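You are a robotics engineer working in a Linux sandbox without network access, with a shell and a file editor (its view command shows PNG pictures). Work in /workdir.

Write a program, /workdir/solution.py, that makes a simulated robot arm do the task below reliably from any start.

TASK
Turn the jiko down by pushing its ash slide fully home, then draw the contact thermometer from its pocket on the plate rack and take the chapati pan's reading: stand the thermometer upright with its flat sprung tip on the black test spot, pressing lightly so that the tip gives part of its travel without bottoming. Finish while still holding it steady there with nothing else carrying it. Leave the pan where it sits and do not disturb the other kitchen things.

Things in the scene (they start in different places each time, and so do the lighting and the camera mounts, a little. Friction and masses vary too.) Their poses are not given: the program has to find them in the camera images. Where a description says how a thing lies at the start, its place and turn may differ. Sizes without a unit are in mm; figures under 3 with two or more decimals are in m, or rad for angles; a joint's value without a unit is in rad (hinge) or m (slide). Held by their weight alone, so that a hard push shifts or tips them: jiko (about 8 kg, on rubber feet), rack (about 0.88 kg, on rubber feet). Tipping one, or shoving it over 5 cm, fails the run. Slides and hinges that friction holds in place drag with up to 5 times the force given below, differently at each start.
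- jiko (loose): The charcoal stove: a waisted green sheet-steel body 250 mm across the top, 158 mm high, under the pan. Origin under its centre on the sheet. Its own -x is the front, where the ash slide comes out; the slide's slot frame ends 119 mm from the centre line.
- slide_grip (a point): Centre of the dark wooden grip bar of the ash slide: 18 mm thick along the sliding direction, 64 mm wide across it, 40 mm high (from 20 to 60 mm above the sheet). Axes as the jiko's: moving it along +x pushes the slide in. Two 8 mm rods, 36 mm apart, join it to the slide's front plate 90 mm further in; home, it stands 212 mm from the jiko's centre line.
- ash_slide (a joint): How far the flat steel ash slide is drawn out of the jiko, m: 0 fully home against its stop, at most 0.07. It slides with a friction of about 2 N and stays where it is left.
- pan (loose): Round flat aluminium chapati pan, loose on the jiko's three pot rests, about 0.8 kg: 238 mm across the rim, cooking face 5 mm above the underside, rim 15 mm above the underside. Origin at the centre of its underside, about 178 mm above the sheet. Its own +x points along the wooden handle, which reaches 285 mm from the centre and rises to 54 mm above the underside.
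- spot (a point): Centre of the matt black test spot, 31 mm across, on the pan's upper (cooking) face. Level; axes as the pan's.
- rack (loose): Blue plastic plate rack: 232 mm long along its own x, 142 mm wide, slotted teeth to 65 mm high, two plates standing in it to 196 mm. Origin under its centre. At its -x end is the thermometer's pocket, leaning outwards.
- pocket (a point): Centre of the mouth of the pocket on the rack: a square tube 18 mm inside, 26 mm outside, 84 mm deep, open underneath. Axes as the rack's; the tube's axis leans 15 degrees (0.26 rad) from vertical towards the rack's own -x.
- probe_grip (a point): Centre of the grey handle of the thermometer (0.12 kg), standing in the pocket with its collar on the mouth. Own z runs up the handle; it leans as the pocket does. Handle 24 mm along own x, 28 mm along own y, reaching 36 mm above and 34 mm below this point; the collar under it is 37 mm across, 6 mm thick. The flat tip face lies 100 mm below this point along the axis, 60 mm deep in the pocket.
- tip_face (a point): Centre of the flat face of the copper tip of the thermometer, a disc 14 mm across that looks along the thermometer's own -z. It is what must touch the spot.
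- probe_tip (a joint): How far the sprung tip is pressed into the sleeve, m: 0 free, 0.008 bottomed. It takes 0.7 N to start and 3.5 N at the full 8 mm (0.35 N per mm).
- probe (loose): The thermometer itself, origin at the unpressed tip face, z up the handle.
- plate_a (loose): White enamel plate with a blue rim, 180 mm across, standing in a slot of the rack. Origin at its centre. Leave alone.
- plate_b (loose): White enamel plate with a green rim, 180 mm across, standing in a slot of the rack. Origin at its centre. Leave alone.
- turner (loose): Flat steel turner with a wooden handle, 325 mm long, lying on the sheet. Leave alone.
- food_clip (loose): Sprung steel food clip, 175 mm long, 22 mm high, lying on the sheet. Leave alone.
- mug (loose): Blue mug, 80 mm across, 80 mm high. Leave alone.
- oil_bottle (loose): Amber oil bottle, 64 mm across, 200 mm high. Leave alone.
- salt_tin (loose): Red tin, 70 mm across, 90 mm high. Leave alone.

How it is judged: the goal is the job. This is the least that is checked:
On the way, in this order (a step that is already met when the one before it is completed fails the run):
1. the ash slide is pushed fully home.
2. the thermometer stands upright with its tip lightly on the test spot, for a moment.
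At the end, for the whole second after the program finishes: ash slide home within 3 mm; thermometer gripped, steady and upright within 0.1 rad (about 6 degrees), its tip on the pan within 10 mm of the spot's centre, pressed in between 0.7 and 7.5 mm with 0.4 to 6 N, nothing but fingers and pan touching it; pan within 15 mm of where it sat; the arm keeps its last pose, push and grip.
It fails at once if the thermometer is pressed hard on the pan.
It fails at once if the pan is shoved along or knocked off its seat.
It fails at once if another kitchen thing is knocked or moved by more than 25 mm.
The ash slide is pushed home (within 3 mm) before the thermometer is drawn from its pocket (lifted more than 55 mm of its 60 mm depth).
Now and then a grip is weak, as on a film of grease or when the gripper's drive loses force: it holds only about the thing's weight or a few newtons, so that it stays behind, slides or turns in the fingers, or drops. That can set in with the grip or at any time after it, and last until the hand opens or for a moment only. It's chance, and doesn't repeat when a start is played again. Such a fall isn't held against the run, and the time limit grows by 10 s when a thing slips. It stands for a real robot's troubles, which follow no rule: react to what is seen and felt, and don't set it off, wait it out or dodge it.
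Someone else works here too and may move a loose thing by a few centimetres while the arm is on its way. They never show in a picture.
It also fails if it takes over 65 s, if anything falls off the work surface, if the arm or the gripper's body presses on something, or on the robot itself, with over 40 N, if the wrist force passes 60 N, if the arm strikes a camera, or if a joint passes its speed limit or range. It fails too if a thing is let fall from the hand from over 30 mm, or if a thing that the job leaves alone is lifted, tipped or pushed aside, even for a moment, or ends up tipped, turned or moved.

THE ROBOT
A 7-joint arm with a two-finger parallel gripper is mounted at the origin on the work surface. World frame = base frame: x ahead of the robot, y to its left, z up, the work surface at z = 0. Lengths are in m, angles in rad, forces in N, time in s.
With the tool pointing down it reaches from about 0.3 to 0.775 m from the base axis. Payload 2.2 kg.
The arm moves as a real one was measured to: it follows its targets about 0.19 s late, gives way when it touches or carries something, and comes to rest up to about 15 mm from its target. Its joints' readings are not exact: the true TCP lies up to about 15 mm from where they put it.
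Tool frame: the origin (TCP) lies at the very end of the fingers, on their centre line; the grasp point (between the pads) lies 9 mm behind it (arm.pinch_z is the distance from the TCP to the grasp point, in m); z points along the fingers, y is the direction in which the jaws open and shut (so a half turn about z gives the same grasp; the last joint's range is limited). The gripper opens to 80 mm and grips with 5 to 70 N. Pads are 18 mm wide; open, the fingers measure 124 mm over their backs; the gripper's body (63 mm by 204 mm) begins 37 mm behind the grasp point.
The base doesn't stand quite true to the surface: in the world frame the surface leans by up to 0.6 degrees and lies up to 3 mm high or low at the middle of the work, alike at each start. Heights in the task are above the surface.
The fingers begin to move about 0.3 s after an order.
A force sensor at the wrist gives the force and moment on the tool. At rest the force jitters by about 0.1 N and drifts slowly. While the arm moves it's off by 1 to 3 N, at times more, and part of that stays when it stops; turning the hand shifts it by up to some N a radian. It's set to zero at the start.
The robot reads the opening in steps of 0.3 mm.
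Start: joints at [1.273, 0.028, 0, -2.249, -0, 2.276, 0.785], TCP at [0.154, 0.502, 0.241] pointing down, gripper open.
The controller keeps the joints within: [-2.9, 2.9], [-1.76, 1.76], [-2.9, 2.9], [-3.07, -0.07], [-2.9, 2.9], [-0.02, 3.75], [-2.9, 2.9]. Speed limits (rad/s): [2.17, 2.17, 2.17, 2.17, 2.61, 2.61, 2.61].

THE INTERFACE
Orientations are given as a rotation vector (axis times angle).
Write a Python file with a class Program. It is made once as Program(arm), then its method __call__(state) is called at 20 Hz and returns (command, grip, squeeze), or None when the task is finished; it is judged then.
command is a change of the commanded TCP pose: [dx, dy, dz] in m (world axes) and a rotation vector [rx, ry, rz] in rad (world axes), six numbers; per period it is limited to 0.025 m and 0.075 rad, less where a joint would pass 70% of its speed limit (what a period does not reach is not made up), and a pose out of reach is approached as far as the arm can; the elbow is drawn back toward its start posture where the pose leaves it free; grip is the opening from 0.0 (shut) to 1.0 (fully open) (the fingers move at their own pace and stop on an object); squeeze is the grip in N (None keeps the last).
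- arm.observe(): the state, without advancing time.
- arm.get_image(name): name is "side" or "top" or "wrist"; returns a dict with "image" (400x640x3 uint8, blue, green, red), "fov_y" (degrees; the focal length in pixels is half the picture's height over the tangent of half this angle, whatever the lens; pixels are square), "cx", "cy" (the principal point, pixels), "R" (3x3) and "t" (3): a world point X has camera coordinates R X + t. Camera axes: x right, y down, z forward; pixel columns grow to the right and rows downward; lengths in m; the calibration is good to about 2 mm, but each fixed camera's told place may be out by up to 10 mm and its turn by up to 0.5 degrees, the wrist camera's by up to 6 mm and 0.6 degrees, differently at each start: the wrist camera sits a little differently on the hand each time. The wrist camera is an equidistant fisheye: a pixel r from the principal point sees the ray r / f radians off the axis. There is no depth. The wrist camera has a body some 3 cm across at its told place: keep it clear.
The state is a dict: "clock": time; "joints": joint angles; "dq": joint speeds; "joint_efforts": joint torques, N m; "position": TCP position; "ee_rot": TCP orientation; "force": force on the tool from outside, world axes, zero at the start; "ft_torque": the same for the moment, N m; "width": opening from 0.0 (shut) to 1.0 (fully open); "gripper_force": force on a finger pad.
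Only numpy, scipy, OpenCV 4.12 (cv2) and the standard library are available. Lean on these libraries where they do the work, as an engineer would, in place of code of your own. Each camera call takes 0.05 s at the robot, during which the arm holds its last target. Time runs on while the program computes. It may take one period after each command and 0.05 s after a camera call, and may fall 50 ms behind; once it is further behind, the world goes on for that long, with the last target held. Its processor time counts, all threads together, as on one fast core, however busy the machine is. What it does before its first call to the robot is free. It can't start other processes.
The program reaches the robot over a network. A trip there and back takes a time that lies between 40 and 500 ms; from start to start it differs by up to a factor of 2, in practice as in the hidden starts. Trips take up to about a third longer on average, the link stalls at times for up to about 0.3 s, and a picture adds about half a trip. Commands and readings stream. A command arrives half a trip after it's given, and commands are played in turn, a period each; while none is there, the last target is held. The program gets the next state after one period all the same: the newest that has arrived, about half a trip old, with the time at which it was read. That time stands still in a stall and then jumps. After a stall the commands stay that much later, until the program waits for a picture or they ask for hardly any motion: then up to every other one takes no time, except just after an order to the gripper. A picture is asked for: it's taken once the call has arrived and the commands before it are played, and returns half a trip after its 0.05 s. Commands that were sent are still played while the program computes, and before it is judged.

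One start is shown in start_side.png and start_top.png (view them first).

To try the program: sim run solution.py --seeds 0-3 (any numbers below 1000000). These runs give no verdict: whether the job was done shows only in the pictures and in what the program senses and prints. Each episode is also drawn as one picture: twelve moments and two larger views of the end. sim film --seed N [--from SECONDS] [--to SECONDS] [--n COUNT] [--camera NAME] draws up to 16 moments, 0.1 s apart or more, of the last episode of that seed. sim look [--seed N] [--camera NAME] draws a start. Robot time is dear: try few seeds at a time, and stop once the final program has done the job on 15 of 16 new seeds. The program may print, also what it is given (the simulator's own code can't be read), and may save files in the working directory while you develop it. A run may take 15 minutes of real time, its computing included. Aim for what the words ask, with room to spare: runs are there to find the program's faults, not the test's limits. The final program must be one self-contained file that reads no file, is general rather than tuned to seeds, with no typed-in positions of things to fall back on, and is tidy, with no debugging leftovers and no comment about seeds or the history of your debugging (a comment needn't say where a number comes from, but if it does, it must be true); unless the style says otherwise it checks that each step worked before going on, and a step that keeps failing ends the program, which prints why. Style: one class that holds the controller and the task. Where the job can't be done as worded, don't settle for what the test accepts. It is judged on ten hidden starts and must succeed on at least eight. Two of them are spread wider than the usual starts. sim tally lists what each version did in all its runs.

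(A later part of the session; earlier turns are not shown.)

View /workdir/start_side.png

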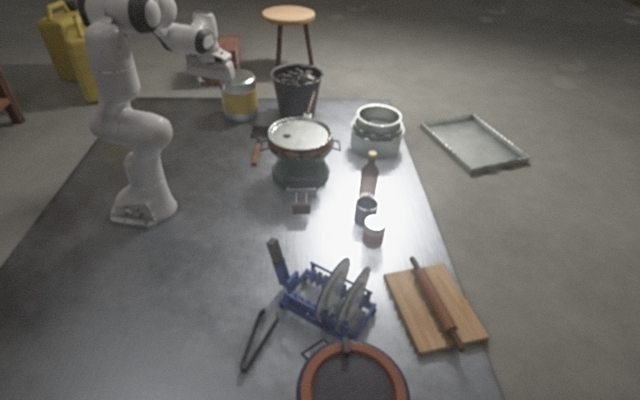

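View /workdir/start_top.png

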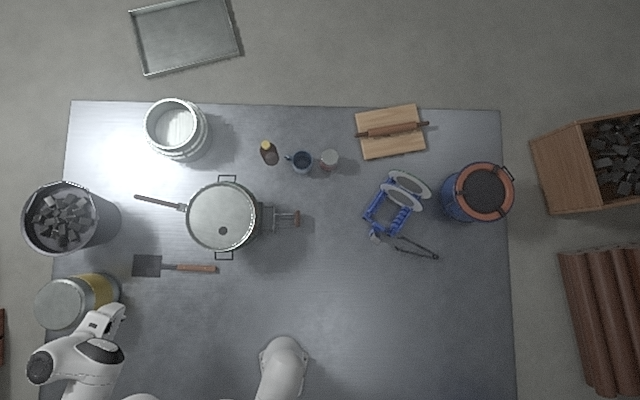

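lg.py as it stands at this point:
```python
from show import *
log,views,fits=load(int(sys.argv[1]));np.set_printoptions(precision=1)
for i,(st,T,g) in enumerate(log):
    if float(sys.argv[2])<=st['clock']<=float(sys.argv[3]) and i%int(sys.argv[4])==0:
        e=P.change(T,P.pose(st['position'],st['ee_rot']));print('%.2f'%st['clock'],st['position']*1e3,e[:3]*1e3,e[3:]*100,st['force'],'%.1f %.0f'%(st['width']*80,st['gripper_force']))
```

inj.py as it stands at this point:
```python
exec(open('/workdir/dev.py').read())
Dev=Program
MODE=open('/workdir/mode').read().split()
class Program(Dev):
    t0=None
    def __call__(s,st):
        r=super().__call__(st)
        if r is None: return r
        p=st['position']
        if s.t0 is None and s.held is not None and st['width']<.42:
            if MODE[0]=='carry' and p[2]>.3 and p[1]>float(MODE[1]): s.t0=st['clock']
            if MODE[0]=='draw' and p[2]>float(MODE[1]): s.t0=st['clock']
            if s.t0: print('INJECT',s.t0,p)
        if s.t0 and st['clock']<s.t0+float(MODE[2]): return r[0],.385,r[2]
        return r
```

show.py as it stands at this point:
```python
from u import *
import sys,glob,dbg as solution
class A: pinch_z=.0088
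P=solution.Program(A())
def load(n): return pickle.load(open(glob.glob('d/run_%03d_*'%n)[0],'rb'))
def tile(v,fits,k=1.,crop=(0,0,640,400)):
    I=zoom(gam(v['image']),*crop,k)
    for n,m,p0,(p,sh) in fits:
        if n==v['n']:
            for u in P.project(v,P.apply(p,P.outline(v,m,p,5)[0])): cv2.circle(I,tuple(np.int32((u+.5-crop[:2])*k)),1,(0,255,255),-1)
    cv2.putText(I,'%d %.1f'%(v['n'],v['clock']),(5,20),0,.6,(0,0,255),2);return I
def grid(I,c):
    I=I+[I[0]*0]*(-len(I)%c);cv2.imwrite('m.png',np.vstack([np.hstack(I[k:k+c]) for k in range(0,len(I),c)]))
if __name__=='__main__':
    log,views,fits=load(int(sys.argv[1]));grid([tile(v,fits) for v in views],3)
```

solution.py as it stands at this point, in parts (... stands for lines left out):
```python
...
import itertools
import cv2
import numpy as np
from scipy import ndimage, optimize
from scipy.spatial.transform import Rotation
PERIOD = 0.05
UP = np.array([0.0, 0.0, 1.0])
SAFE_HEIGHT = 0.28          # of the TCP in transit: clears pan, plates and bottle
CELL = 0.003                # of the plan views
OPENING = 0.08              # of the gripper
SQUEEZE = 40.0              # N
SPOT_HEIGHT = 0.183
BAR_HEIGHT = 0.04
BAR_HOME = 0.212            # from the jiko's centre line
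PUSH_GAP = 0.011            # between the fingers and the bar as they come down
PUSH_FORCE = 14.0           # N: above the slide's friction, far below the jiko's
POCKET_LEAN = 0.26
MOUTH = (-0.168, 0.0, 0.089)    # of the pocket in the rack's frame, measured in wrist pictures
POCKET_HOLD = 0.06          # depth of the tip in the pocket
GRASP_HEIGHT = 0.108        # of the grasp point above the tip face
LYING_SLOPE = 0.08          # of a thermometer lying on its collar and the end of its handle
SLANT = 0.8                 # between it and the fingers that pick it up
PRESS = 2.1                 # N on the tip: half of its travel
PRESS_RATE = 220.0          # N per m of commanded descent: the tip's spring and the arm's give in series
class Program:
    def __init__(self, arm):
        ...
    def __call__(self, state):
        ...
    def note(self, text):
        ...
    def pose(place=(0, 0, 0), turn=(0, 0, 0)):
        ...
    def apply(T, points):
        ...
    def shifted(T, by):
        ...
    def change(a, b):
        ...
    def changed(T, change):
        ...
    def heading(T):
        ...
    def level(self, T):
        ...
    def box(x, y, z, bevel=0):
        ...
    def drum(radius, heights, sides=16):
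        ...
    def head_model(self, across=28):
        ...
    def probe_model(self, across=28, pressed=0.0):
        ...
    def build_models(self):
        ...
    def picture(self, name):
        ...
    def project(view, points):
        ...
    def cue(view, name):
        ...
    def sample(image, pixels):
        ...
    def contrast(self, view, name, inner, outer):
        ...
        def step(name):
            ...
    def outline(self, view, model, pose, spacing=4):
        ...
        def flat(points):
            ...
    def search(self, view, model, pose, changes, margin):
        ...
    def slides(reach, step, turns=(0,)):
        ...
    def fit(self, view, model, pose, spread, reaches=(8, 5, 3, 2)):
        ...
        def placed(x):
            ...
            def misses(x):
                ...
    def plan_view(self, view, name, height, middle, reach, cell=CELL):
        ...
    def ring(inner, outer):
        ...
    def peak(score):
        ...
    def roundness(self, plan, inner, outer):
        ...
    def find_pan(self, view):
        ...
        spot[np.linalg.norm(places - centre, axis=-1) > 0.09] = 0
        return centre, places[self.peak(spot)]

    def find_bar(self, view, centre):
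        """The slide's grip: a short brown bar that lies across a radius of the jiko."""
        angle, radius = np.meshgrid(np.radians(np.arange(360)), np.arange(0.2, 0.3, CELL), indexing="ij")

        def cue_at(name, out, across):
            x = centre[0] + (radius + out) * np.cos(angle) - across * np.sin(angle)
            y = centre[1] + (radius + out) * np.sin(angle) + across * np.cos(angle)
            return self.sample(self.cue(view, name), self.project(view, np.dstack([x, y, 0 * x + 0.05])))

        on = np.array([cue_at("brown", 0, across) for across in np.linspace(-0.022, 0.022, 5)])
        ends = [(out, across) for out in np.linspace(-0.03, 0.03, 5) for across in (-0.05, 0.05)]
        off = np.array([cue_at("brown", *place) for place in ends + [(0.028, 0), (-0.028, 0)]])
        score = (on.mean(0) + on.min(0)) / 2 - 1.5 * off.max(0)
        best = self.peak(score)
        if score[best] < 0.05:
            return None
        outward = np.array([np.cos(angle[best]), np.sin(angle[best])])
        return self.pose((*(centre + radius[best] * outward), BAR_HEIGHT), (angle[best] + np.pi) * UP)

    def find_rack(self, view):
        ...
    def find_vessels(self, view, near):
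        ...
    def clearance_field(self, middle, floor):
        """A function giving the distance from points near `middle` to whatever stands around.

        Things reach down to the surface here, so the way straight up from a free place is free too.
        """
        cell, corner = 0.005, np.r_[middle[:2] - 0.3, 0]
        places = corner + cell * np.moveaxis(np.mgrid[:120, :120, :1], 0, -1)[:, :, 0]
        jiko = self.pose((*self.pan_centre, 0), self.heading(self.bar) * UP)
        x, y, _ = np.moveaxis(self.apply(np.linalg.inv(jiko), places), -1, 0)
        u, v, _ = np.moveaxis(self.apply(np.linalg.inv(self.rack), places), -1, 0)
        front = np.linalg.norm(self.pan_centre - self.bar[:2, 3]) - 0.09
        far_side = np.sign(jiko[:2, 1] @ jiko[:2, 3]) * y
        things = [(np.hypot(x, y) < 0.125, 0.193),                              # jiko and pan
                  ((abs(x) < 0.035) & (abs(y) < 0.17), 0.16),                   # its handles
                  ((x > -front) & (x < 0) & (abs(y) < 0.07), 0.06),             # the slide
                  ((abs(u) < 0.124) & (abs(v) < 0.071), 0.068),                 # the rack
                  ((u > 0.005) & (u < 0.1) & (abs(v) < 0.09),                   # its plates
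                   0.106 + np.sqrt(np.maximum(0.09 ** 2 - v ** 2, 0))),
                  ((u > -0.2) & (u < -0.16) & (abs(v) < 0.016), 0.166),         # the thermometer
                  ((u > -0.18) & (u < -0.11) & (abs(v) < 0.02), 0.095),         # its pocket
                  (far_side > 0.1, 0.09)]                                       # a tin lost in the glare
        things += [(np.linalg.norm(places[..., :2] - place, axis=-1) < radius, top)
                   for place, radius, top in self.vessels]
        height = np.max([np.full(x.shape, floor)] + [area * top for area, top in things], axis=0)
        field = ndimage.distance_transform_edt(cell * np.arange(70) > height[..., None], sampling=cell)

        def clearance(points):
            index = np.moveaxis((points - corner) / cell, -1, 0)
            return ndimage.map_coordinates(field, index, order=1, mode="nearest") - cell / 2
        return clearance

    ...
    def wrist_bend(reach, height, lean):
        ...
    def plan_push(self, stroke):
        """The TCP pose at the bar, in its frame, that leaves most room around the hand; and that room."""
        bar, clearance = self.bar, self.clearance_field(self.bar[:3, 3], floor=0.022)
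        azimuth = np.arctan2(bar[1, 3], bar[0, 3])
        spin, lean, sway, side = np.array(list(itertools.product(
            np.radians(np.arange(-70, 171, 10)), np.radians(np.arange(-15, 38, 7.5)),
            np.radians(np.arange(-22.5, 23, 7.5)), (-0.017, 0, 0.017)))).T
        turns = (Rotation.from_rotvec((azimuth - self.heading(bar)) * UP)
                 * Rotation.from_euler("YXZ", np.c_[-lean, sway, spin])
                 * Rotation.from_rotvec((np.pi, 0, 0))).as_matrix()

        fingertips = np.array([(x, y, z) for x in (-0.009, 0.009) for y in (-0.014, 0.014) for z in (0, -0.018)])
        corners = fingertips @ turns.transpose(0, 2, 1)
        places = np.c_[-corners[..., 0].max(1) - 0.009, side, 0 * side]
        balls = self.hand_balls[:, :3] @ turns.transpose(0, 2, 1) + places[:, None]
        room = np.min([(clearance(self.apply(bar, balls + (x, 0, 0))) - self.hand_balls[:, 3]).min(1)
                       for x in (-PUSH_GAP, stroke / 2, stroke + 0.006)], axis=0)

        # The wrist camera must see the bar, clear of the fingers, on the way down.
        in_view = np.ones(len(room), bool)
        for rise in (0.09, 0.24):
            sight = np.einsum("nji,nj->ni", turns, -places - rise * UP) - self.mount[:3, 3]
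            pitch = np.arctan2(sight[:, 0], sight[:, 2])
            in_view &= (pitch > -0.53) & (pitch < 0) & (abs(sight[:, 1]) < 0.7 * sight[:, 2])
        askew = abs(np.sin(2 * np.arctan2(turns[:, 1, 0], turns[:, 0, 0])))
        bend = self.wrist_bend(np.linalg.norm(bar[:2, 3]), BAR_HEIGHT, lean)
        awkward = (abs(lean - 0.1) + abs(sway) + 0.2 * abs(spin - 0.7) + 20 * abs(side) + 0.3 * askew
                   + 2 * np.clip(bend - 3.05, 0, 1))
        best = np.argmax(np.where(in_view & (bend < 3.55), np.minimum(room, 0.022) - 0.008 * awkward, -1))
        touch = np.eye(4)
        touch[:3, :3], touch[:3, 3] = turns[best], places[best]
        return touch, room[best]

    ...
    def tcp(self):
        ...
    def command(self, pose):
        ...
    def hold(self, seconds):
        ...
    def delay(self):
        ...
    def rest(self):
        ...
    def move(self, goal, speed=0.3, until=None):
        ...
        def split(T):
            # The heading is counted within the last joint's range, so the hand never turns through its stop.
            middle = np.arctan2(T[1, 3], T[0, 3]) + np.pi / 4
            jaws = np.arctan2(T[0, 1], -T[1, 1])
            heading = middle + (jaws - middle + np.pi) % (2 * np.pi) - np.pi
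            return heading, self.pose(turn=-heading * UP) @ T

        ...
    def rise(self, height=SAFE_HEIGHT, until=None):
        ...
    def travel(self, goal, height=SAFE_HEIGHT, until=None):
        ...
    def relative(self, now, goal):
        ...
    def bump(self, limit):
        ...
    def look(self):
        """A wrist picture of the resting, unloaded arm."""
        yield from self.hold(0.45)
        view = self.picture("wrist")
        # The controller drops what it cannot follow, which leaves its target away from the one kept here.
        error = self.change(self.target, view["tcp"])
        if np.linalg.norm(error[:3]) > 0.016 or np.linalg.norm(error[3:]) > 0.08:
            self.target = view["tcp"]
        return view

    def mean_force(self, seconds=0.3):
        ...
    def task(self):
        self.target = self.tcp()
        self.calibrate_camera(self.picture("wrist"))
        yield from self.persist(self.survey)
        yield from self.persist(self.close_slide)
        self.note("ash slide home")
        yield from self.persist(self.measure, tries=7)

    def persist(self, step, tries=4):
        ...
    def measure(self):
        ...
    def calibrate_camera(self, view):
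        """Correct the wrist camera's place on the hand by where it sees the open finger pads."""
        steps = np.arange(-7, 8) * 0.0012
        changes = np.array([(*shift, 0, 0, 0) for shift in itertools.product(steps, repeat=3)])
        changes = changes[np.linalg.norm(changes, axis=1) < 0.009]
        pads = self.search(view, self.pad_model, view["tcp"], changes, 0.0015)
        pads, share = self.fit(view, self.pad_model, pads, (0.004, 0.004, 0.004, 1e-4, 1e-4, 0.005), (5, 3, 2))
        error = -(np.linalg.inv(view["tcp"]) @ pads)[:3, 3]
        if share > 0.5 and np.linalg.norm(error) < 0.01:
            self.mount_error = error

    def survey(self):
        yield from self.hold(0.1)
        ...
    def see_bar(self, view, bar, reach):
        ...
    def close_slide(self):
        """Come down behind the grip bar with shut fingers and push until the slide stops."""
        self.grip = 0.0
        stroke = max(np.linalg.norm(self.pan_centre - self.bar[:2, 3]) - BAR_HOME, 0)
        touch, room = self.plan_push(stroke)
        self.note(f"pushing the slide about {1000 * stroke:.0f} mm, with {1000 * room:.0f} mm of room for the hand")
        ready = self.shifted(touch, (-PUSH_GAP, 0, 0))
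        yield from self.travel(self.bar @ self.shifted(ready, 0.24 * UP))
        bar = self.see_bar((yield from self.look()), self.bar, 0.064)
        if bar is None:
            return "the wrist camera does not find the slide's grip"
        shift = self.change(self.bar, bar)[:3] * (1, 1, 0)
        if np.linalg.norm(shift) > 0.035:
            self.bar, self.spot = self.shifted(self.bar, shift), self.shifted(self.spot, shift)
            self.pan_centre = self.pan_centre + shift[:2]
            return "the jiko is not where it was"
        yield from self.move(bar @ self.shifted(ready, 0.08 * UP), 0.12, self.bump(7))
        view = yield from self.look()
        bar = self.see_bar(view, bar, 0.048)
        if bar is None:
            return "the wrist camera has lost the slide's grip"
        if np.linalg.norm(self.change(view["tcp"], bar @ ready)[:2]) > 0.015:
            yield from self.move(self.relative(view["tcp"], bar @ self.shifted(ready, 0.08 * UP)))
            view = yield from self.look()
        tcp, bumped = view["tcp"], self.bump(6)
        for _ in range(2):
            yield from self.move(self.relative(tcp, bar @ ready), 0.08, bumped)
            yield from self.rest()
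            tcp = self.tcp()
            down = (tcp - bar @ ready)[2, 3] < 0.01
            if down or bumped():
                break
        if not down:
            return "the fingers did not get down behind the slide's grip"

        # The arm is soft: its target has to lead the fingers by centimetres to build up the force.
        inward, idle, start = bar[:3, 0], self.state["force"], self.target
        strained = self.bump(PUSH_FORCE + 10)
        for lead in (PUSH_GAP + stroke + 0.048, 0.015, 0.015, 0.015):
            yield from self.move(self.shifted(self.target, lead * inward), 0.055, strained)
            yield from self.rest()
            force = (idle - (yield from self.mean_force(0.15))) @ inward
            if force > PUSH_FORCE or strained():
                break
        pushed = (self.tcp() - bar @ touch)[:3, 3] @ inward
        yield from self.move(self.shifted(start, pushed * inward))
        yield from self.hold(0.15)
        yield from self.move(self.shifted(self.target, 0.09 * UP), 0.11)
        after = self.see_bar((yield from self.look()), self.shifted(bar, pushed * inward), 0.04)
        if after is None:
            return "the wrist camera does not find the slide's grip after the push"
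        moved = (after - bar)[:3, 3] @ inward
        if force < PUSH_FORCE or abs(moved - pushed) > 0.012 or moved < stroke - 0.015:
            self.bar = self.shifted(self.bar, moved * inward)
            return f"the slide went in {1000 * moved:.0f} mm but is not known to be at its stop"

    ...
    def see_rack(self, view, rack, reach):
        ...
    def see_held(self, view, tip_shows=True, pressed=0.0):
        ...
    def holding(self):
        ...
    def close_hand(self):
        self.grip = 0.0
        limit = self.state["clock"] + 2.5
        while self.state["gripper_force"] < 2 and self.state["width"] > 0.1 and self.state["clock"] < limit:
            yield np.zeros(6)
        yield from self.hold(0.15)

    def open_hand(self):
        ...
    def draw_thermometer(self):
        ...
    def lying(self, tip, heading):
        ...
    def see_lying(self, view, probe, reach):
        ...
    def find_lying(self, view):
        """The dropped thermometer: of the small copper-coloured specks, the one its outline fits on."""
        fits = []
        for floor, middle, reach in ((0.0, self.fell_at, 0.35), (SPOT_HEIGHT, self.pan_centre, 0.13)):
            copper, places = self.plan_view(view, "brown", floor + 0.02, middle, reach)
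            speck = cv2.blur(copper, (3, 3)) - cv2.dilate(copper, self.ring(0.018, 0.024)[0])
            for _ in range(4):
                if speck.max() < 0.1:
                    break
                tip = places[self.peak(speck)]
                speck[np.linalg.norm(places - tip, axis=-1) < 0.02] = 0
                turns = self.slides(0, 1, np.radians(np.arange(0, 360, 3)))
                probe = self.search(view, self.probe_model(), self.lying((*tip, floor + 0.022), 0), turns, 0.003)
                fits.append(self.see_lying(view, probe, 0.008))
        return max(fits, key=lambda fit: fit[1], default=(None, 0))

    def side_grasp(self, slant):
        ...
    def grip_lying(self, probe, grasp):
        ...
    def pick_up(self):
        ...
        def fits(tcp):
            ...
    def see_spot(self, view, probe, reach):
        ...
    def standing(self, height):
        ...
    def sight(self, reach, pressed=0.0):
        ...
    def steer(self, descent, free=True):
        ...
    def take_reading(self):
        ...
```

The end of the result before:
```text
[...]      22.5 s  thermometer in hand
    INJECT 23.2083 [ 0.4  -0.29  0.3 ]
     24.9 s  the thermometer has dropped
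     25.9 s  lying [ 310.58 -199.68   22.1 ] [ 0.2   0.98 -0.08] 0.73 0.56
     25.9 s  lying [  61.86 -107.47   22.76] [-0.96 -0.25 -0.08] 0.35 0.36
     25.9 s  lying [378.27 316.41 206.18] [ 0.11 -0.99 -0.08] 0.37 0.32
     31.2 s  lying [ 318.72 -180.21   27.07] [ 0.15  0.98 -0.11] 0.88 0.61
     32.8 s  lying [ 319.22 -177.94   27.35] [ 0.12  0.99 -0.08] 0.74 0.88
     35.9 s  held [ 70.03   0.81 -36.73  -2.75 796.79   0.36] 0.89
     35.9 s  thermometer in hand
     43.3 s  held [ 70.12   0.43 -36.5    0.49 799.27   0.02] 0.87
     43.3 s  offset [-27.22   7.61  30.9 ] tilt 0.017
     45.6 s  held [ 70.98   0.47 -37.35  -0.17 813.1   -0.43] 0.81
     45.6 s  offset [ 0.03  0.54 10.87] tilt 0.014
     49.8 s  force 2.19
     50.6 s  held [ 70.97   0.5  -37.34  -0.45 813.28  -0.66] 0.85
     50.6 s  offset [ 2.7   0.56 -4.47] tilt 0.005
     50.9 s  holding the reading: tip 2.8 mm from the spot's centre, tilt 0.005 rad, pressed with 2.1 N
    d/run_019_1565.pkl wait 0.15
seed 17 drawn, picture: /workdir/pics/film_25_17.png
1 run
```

```bash
cd /workdir; python3 lg.py 18 8.5 13 3; sim film --seed 16 --from 40 --to 50 --n 12 --camera wrist; sim film --seed 16 --from 29 --to 49 --n 8 --camera top
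```

```text
8.53 [530.5 -16.4  42.8] [-2.2  0.4  3.2] [0.9 0.5 0.1] [ 0.2 -0.3  0.3] 0.5 0
8.68 [530.8 -16.7  42.9] [-2.6 -3.5  3.3] [0.9 0.4 0.5] [-0.  -0.5  0.4] 0.5 0
8.83 [531.  -17.   42.8] [-3.6 -9.8  3.2] [0.9 0.2 0.9] [-0.1 -0.3  0.5] 0.5 0
8.97 [531.2 -17.   42.7] [ -5.1 -18.    3.1] [0.9 0.1 1.2] [-0.1 -0.3  0.4] 0.5 0
9.12 [531.7 -15.4  42.7] [ -6.6 -26.2   3.1] [0.9 0.1 1.2] [ 0.3 -0.5  0.3] 0.5 0
9.28 [532.6 -10.8  42.7] [ -7.9 -32.6   3.1] [0.9 0.1 1.3] [ 0.2 -0.6  0.5] 0.5 0
9.43 [533.8  -3.5  42.8] [ -9.  -36.8   3.2] [0.9 0.1 1.3] [-2.1 -5.   0.8] 0.5 4
9.58 [534.   -3.   42.7] [-11.2 -48.3   3.1] [0.4 0.2 1. ] [-4.7 -6.9  3.4] 0.5 3
9.73 [534.7   0.7  42.8] [-12.8 -56.2   3.2] [0.1 0.4 0.7] [-3.8 -7.2  1.9] 0.5 4
9.88 [536.4   8.9  42.9] [-13.4 -58.9   3.3] [-0.1  0.2  0.4] [-1.5 -7.9  1.2] 0.5 4
10.03 [538.7  19.5  43. ] [-13.1 -58.1   3.4] [-0.5 -0.1  0.2] [-0.4 -8.   0.9] 0.5 4
10.18 [541.3  31.3  43.1] [-12.1 -54.5   3.5] [-0.6 -0.1  0.1] [-0.9 -8.1  0.7] 0.5 4
10.33 [543.9  42.8  43.1] [-10.8 -49.2   3.5] [-0.6 -0.1  0.2] [-0.8 -8.1  0.5] 0.5 4
10.48 [544.3  43.5  43. ] [-11.1 -51.9   3.4] [-1.2  0.  -0.2] [ -8.4 -16.9   5.6] 0.5 9
10.63 [544.3  43.8  43. ] [-11.3 -52.4   3.4] [-1.6  0.4 -0.5] [-10.5 -19.8   7.8] 0.5 11
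10.78 [544.2  43.9  43. ] [-11.3 -52.3   3.4] [-1.9  0.6 -0.7] [-12.3 -22.4   9.3] 0.5 12
10.93 [544.2  44.   42.9] [-11.3 -52.2   3.3] [-2.2  0.8 -0.9] [-13.8 -23.8  11.2] 0.5 13
10.94 [544.2  44.   42.9] [-11.3 -52.2   3.3] [-2.3  0.8 -0.9] [-14.  -23.9  11.5] 0.5 13
11.22 [544.2  44.   43. ] [-11.3 -52.2   3.4] [-2.7  0.9 -0.9] [-14.  -24.3  11.7] 0.5 13
11.38 [544.2  44.   43. ] [-11.3 -52.2   3.4] [-3.   0.9 -0.9] [-14.  -24.6  11.9] 0.5 13
11.53 [544.3  44.   43. ] [-11.3 -52.2   3.4] [-3.2  1.  -0.9] [-13.9 -24.1  11.9] 0.5 13
11.68 [544.2  43.9  43. ] [-11.3 -52.3   3.4] [-3.3  1.  -0.8] [-14.2 -23.7  12.4] 0.5 13
11.82 [544.2  43.9  43.1] [-11.3 -52.3   3.5] [-3.5  1.1 -0.8] [-14.  -23.5  12. ] 0.5 13
11.98 [544.2  43.9  43.1] [-11.  -50.8   3.5] [-3.5  1.1 -0.7] [-12.9 -23.3  10.3] 0.5 12
12.13 [544.2  43.9  43.2] [ -7.5 -33.4   3.6] [-3.6  1.1 -0.8] [-12.  -23.3   8.9] 0.5 12
12.28 [544.1  43.9  43.3] [-2.5 -8.4  3.7] [-3.6  1.1 -0.8] [-11.3 -23.    7.7] 0.5 12
12.43 [544.1  43.8  43.3] [1.  9.  3.7] [-3.7  1.1 -0.8] [ -9.7 -21.6   6.7] 0.5 11
12.57 [544.   43.3  43.3] [1.1 9.9 3.7] [-3.1  1.1 -1.2] [ -6.3 -13.9   4.4] 0.5 7
12.72 [543.8  42.3  43.1] [1.  8.9 0. ] [-1.9  1.1 -1.4] [-1.8 -3.4  1.7] 0.5 2
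12.88 [543.8  39.4  42.6] [  1.    6.  -15.7] [-0.8  0.8 -0.8] [ 0.2 -0.   0.1] 0.5 0
picture: /workdir/pics/part_0_16.png
picture: /workdir/pics/part_1_16.png
```

View /workdir/pics/part_0_16.png

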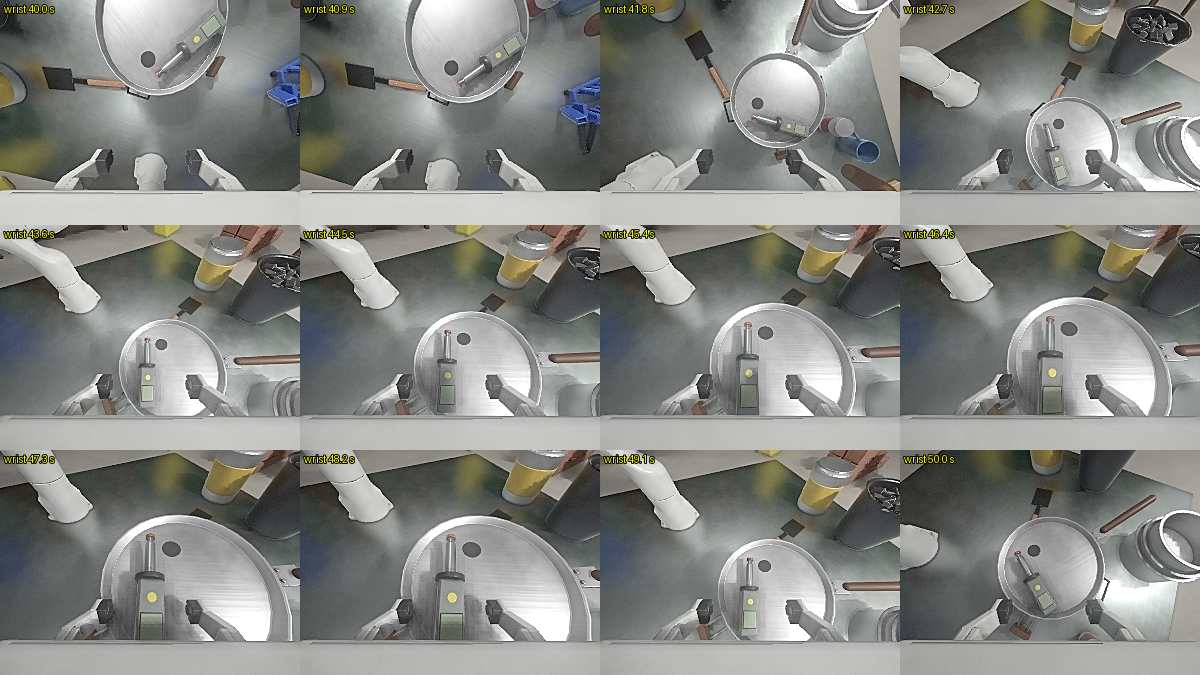

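```bash
cd /workdir; python3 - <<'E'
s=open('dbg.py').read()
def rep(a,b,n=1):
    global s
    assert s.count(a)>=1,a
    s=s.replace(a,b)
rep('''        while self.state["gripper_force"] < 2 and self.state["width"] > 0.1 and self.state["clock"] < limit:
            yield np.zeros(6)
        yield from self.hold(0.15)''','''        while self.state["width"] * OPENING > 0.03 and self.state["clock"] < limit:
            yield np.zeros(6)
        yield from self.hold(0.25)''')
rep("turns = self.slides(0, 1, np.radians(np.arange(0, 360, 3)))","turns = self.slides(0.006, 0.003, np.radians(np.arange(0, 360, 3)))")
rep("stroke + 0.048, 0.015, 0.015, 0.015)","stroke + 0.04, 0.013, 0.013, 0.013, 0.013)")
rep('''        self.note("ash slide home")
''','''        self.note("ash slide home")
''')
rep('''        if share > 0.5 and np.linalg.norm(error) < 0.01:
            self.mount_error = error
''','''        if share > 0.5 and np.linalg.norm(error) < 0.01:
            self.mount_error = error
        else:
            self.note("the finger pads are not clear in the picture: the wrist camera's told place is kept")
''')
rep('''        def cue_at(name, out, across):''','''        def brown(out, across):''')
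rep('self.cue(view, name), self.project(view, np.dstack([x, y, 0 * x','self.cue(view, "brown"), self.project(view, np.dstack([x, y, 0 * x')
rep('cue_at("brown", ','brown(')
rep('"""A wrist picture of the resting, unloaded arm."""','"""A wrist picture, taken once the arm has settled."""')
rep("# The heading is counted within the last joint's range, so the hand never turns through its stop.","# The heading is counted from the middle of the last joint's range, to turn clear of its stops.")
rep('''        spin, lean, sway, side = ''','''        # The hand is spun about its axis, leant outwards, swayed sideways and set to one side of the bar.
        spin, lean, sway, side = ''')
rep("# a tin lost in the glare","# in case glare hid the tin")
open('dbg.py','w').write(s)
E
F='bar \[|rack \[|plan|camera \[|ready|moved|spot \['; echo carry 0.08 0.9 > mode; sim run inj.py --seeds 16 | grep -vE "$F"; echo carry -0.1 0.5 > mode; sim run inj.py --seeds 18 | grep -vE "$F"
```

```text
seed 16: ran (61.94 s, 3.8 s of it while the program computed)
  peaks (forces smoothed over 0.04 s; joint_speed as a share of its limit): {'wrist_N': 16.68, 'joint_speed': 0.61}
  printed:
      0.4 s  pushing the slide about 36 mm, with 21 mm of room for the hand
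     11.8 s  pushed 0.0506 force 9.8 [-2.2  -9.77  4.36]
     12.6 s  pushed 0.0510 force 15.6 [ -2.96 -15.71   4.75]
     14.9 s  ash slide home
     19.6 s  probe [  0.38   0.14  -1.11  -7.32 -15.52 -16.51] 0.98
     20.8 s  at grasp [-2.16  2.57 -1.33] 0.97
     23.5 s  held [  0.21  -0.77   0.89   6.37 -15.88   1.67] 0.97
     24.2 s  thermometer in hand
    INJECT 26.25 [0.48 0.09 0.33]
     27.2 s  held [  8.88  -2.55  25.43  18.95 -22.46   0.48] 0.51
     27.2 s  offset [-4.79  8.   11.85] tilt 0.012
     30.4 s  the thermometer has dropped
     31.4 s  lying [415.6  153.02  22.2 ] [-0.91 -0.39 -0.09] 0.48 0.49
     31.4 s  lying [ 804.83 -203.63   24.35] [ 0.78  0.62 -0.06] 0.42 0.38
     31.4 s  lying [494.83 170.77 205.39] [-0.18  0.98 -0.06] 0.30 0.29
     31.4 s  lying [621.11 283.98 205.  ] [ 0.91  0.41 -0.08] 0.00 0.00
     33.0 s  lying [314.07 113.67  21.03] [-0.97  0.21 -0.12] 0.26 0.22
     33.0 s  lying [ 788.36 -196.55   22.15] [ 0.01 -1.   -0.08] 0.53 0.50
     33.0 s  lying [543.35 273.04 206.8 ] [-0.97  0.22 -0.11] 0.44 0.43
     33.0 s  lying [619.8  274.19 203.53] [ 0.37 -0.93 -0.08] 0.45 0.43
     33.0 s  lying [498.38 168.16 205.57] [-0.83 -0.55 -0.08] 0.31 0.33
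     33.0 s  lying [649.57 112.18 204.7 ] [-0.62 -0.78 -0.08] 0.28 0.30
     35.2 s  lying [465.73 190.34  22.05] [-0.94  0.32 -0.08] 0.25 0.23
     35.2 s  lying [469.36 170.05 204.03] [-1.   -0.04 -0.08] 0.18 0.17
     35.2 s  the dropped thermometer is not to be seen
     36.7 s  lying [413.6  152.78  22.16] [-0.92 -0.39 -0.08] 0.48 0.43
     36.7 s  lying [ 811.79 -191.6    20.76] [ 0.49 -0.87 -0.08] 0.48 0.46
     36.7 s  lying [496.54 168.41 204.4 ] [-0.72 -0.69 -0.08] 0.13 0.20
     36.7 s  lying [618.11 283.98 205.  ] [ 0.93  0.36 -0.08] 0.00 0.00
     38.3 s  lying [313.27 114.41  22.55] [-0.98  0.2  -0.08] 0.32 0.24
     38.3 s  lying [ 788.37 -198.15   21.79] [ 0.01 -1.   -0.07] 0.51 0.49
     38.3 s  lying [539.01 273.62 203.4 ] [-1.    0.05 -0.08] 0.41 0.36
     38.3 s  lying [619.3  274.59 202.78] [ 0.37 -0.92 -0.09] 0.42 0.47
     38.3 s  lying [498.49 168.07 205.6 ] [-0.83 -0.55 -0.08] 0.32 0.34
     38.3 s  lying [648.37 109.58 203.22] [-0.61 -0.79 -0.07] 0.29 0.33
     40.3 s  lying [466.41 191.38  22.32] [-0.95  0.32 -0.08] 0.22 0.30
     40.3 s  lying [469.48 164.03 203.09] [-1.    0.   -0.08] 0.20 0.22
     40.3 s  the dropped thermometer is not to be seen
     41.8 s  lying [414.69 143.86  21.83] [-0.94 -0.31 -0.09] 0.46 0.47
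     41.8 s  lying [ 811.69 -191.65   20.73] [ 0.49 -0.87 -0.08] 0.48 0.39
     41.8 s  lying [490.71 168.64 204.34] [-0.74 -0.66 -0.09] 0.22 0.22
     41.8 s  lying [618.11 277.98 205.  ] [ 0.91  0.41 -0.08] 0.00 0.00
     43.4 s  lying [314.52 115.69  20.45] [-0.97  0.2  -0.13] 0.32 0.24
     43.4 s  lying [ 788.19 -196.89   22.79] [ 0.01 -1.   -0.06] 0.57 0.47
     43.4 s  lying [619.27 274.29 202.69] [ 0.37 -0.92 -0.09] 0.47 0.49
     43.4 s  lying [539.26 273.74 203.98] [-1.    0.04 -0.07] 0.37 0.39
     43.4 s  lying [498.47 168.13 205.66] [-0.83 -0.56 -0.07] 0.32 0.34
     43.4 s  lying [651.06 105.78 205.69] [-0.55 -0.83 -0.08] 0.29 0.28
     45.4 s  the dropped thermometer is not to be seen
     46.8 s  lying [414.61 152.37  22.61] [-0.92 -0.39 -0.08] 0.49 0.49
     46.8 s  lying [490.61 168.68 204.15] [-0.74 -0.66 -0.08] 0.23 0.21
     46.8 s  lying [618.11 283.98 205.  ] [ 0.93  0.36 -0.08] 0.00 0.00
     48.4 s  lying [313.71 114.33  21.24] [-0.97  0.2  -0.12] 0.26 0.27
     48.4 s  lying [ 788.37 -198.51   22.33] [ 0.01 -1.   -0.06] 0.54 0.49
     48.4 s  lying [539.3  273.41 204.13] [-1.    0.04 -0.07] 0.40 0.43
     48.4 s  lying [619.47 274.43 202.82] [ 0.37 -0.92 -0.09] 0.42 0.44
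     48.4 s  lying [498.46 168.09 205.57] [-0.83 -0.55 -0.08] 0.32 0.34
     48.4 s  lying [651.07 105.74 205.93] [-0.55 -0.83 -0.08] 0.29 0.34
     50.4 s  lying [467.17 190.73  21.77] [-0.95  0.31 -0.08] 0.22 0.25
     50.4 s  the dropped thermometer is not to be seen
     51.8 s  lying [414.77 146.84  22.01] [-0.93 -0.35 -0.09] 0.48 0.47
     51.8 s  lying [ 795.34 -194.95   22.24] [ 0.75  0.66 -0.08] 0.38 0.39
     51.8 s  lying [490.73 168.46 204.51] [-0.74 -0.66 -0.08] 0.22 0.20
     51.8 s  lying [618.11 283.98 205.  ] [ 0.93  0.36 -0.08] 0.00 0.00
     53.5 s  lying [314.05 115.43  21.07] [-0.97  0.2  -0.12] 0.34 0.27
     53.5 s  lying [ 788.07 -196.76   22.72] [ 0.01 -1.   -0.06] 0.51 0.50
     53.5 s  lying [542.16 274.4  205.23] [-0.99  0.03 -0.11] 0.40 0.36
     53.5 s  lying [611.8  273.69 207.63] [ 0.38  0.92 -0.08] 0.26 0.28
     53.5 s  lying [498.48 168.32 205.56] [-0.83 -0.56 -0.07] 0.32 0.35
     53.5 s  lying [651.12 105.58 205.99] [-0.55 -0.83 -0.08] 0.32 0.35
     55.5 s  lying [467.54 184.57  21.65] [-0.93  0.36 -0.08] 0.25 0.25
     55.5 s  the dropped thermometer is not to be seen
     56.9 s  lying [414.92 146.63  22.  ] [-0.93 -0.35 -0.09] 0.53 0.47
     56.9 s  lying [ 793.61 -194.08   20.35] [ 0.74  0.67 -0.09] 0.40 0.40
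     56.9 s  lying [490.77 168.56 204.13] [-0.74 -0.67 -0.09] 0.24 0.21
     56.9 s  lying [618.11 283.98 205.  ] [ 0.93  0.36 -0.08] 0.00 0.00
     58.5 s  lying [313.93 115.2   21.28] [-0.97  0.2  -0.12] 0.29 0.27
     58.5 s  lying [ 788.32 -198.68   22.49] [ 0.01 -1.   -0.06] 0.57 0.43
     58.5 s  lying [542.35 273.02 206.32] [-0.97  0.21 -0.08] 0.36 0.43
     58.5 s  lying [619.24 274.54 202.47] [ 0.37 -0.92 -0.09] 0.41 0.44
     58.5 s  lying [498.34 168.31 205.57] [-0.83 -0.56 -0.08] 0.32 0.31
     58.5 s  lying [651.05 106.24 205.64] [-0.55 -0.83 -0.08] 0.29 0.27
     60.5 s  lying [467.49 184.89  21.74] [-0.93  0.37 -0.08] 0.23 0.23
     60.5 s  the dropped thermometer is not to be seen
    Stopped at 60.3 s: measure failed 7 times: the dropped thermometer is not to be seen
    d/run_020_3822.pkl wait 0.19
seed 16 drawn, picture: /workdir/pics/film_26_16.png
1 run
seed 18: stopped at 65.00 s: out of time (65.0 s, 1.97 s of it while the program computed)
  peaks (forces smoothed over 0.04 s; joint_speed as a share of its limit): {'wrist_N': 20.08, 'joint_speed': 0.71}
  printed:
      0.4 s  pushing the slide about 54 mm, with 23 mm of room for the hand
     12.2 s  pushed 0.0649 force 11.9 [ -6.11 -11.17   6.42]
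     13.7 s  pushed 0.0653 force 17.7 [ -7.6  -17.05   6.63]
     15.8 s  ash slide home
     20.9 s  probe [  0.     0.18  -1.15   8.39 -10.22  -6.7 ] 0.93
     22.1 s  at grasp [-3.14 -0.39  0.09] 0.85
     24.7 s  held [ -3.12  -0.87  -0.32   6.85 -51.38  -4.  ] 0.86
     25.4 s  thermometer in hand
    INJECT 27.1333 [ 0.43 -0.08  0.33]
     28.7 s  the thermometer has dropped
     29.7 s  lying [294.26  77.02  23.  ] [ 0.98 -0.17 -0.07] 0.24 0.22
     29.7 s  lying [449.52 152.39 202.32] [ 0.15 -0.98 -0.09] 0.32 0.36
     29.7 s  lying [602.13 344.98 205.35] [ 0.05  1.   -0.07] 0.34 0.32
     31.2 s  lying [381.71 547.85  22.83] [-0.27 -0.96 -0.07] 0.29 0.27
     31.2 s  lying [533.59 312.13 205.86] [-0.99 -0.08 -0.11] 0.46 0.47
     31.2 s  lying [647.77  96.72 203.51] [-0.94 -0.35 -0.05] 0.61 0.63
     31.2 s  lying [704.98 243.75 203.15] [ 0.27 -0.96 -0.08] 0.26 0.28
     31.2 s  lying [608.94 344.87 203.75] [ 0.05  0.99 -0.09] 0.25 0.30
     33.1 s  lying [387.45  71.14  20.66] [-0.99  0.08 -0.09] 0.83 0.85
     33.1 s  lying [296.41  78.83  22.14] [ 1.    0.01 -0.09] 0.30 0.29
     33.1 s  lying [302.82 533.44  21.18] [-0.67  0.74 -0.08] 0.29 0.29
     33.1 s  lying [443.19 129.25 202.46] [ 0.87 -0.48 -0.1 ] 0.38 0.38
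     33.1 s  lying [545.89  88.26 205.9 ] [ 0.96  0.27 -0.08] 0.13 0.15
     33.1 s  lying [439.45 212.26 205.87] [-0.26  0.96 -0.06] 0.22 0.36
     36.9 s  lying [385.53  90.87  25.27] [-0.99  0.06 -0.14] 0.71 0.70
     38.7 s  resync [  0.5  -12.22  37.01 -22.37  17.76 -18.31]
     38.7 s  lying [384.01  90.91  24.86] [-0.99  0.05 -0.09] 0.75 0.51
     42.2 s  the fingers missed the dropped thermometer
     45.0 s  resync [  2.4    0.54  18.07  25.16 -27.48 -18.89]
     45.0 s  lying [394.39  75.73  21.18] [-0.99  0.1  -0.09] 0.79 0.79
     45.0 s  lying [303.32  84.36  21.82] [ 0.98 -0.2  -0.08] 0.28 0.28
     48.3 s  lying [384.65  85.66  22.51] [-0.99  0.06 -0.08] 0.71 0.69
     50.0 s  lying [383.28  86.43  22.84] [-0.99  0.05 -0.09] 0.66 0.61
     58.9 s  resync [  4.71   7.18   9.12 502.68 151.95 189.76]
     58.9 s  lying [314.     0.18  16.4 ] [-0.15  0.98 -0.11] 0.48 0.59
     60.7 s  lying [327.16  -3.06  26.13] [-0.23  0.97 -0.12] 0.39 0.30
     60.7 s  the wrist camera has lost the dropped thermometer
seed 18 drawn, picture: /workdir/pics/film_27_18.png
1 run
```

```bash
cd /workdir; python3 -c "
from show import *
log,views,fits=load(20);grid([tile(v,[]) for v in views[9:15]],3)"; sim film --seed 18 --from 33 --to 62 --n 16 --camera side
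```

View /workdir/m.png

View /workdir/pics/film_27_18.png

```text
picture: /workdir/pics/part_2_18.png
```

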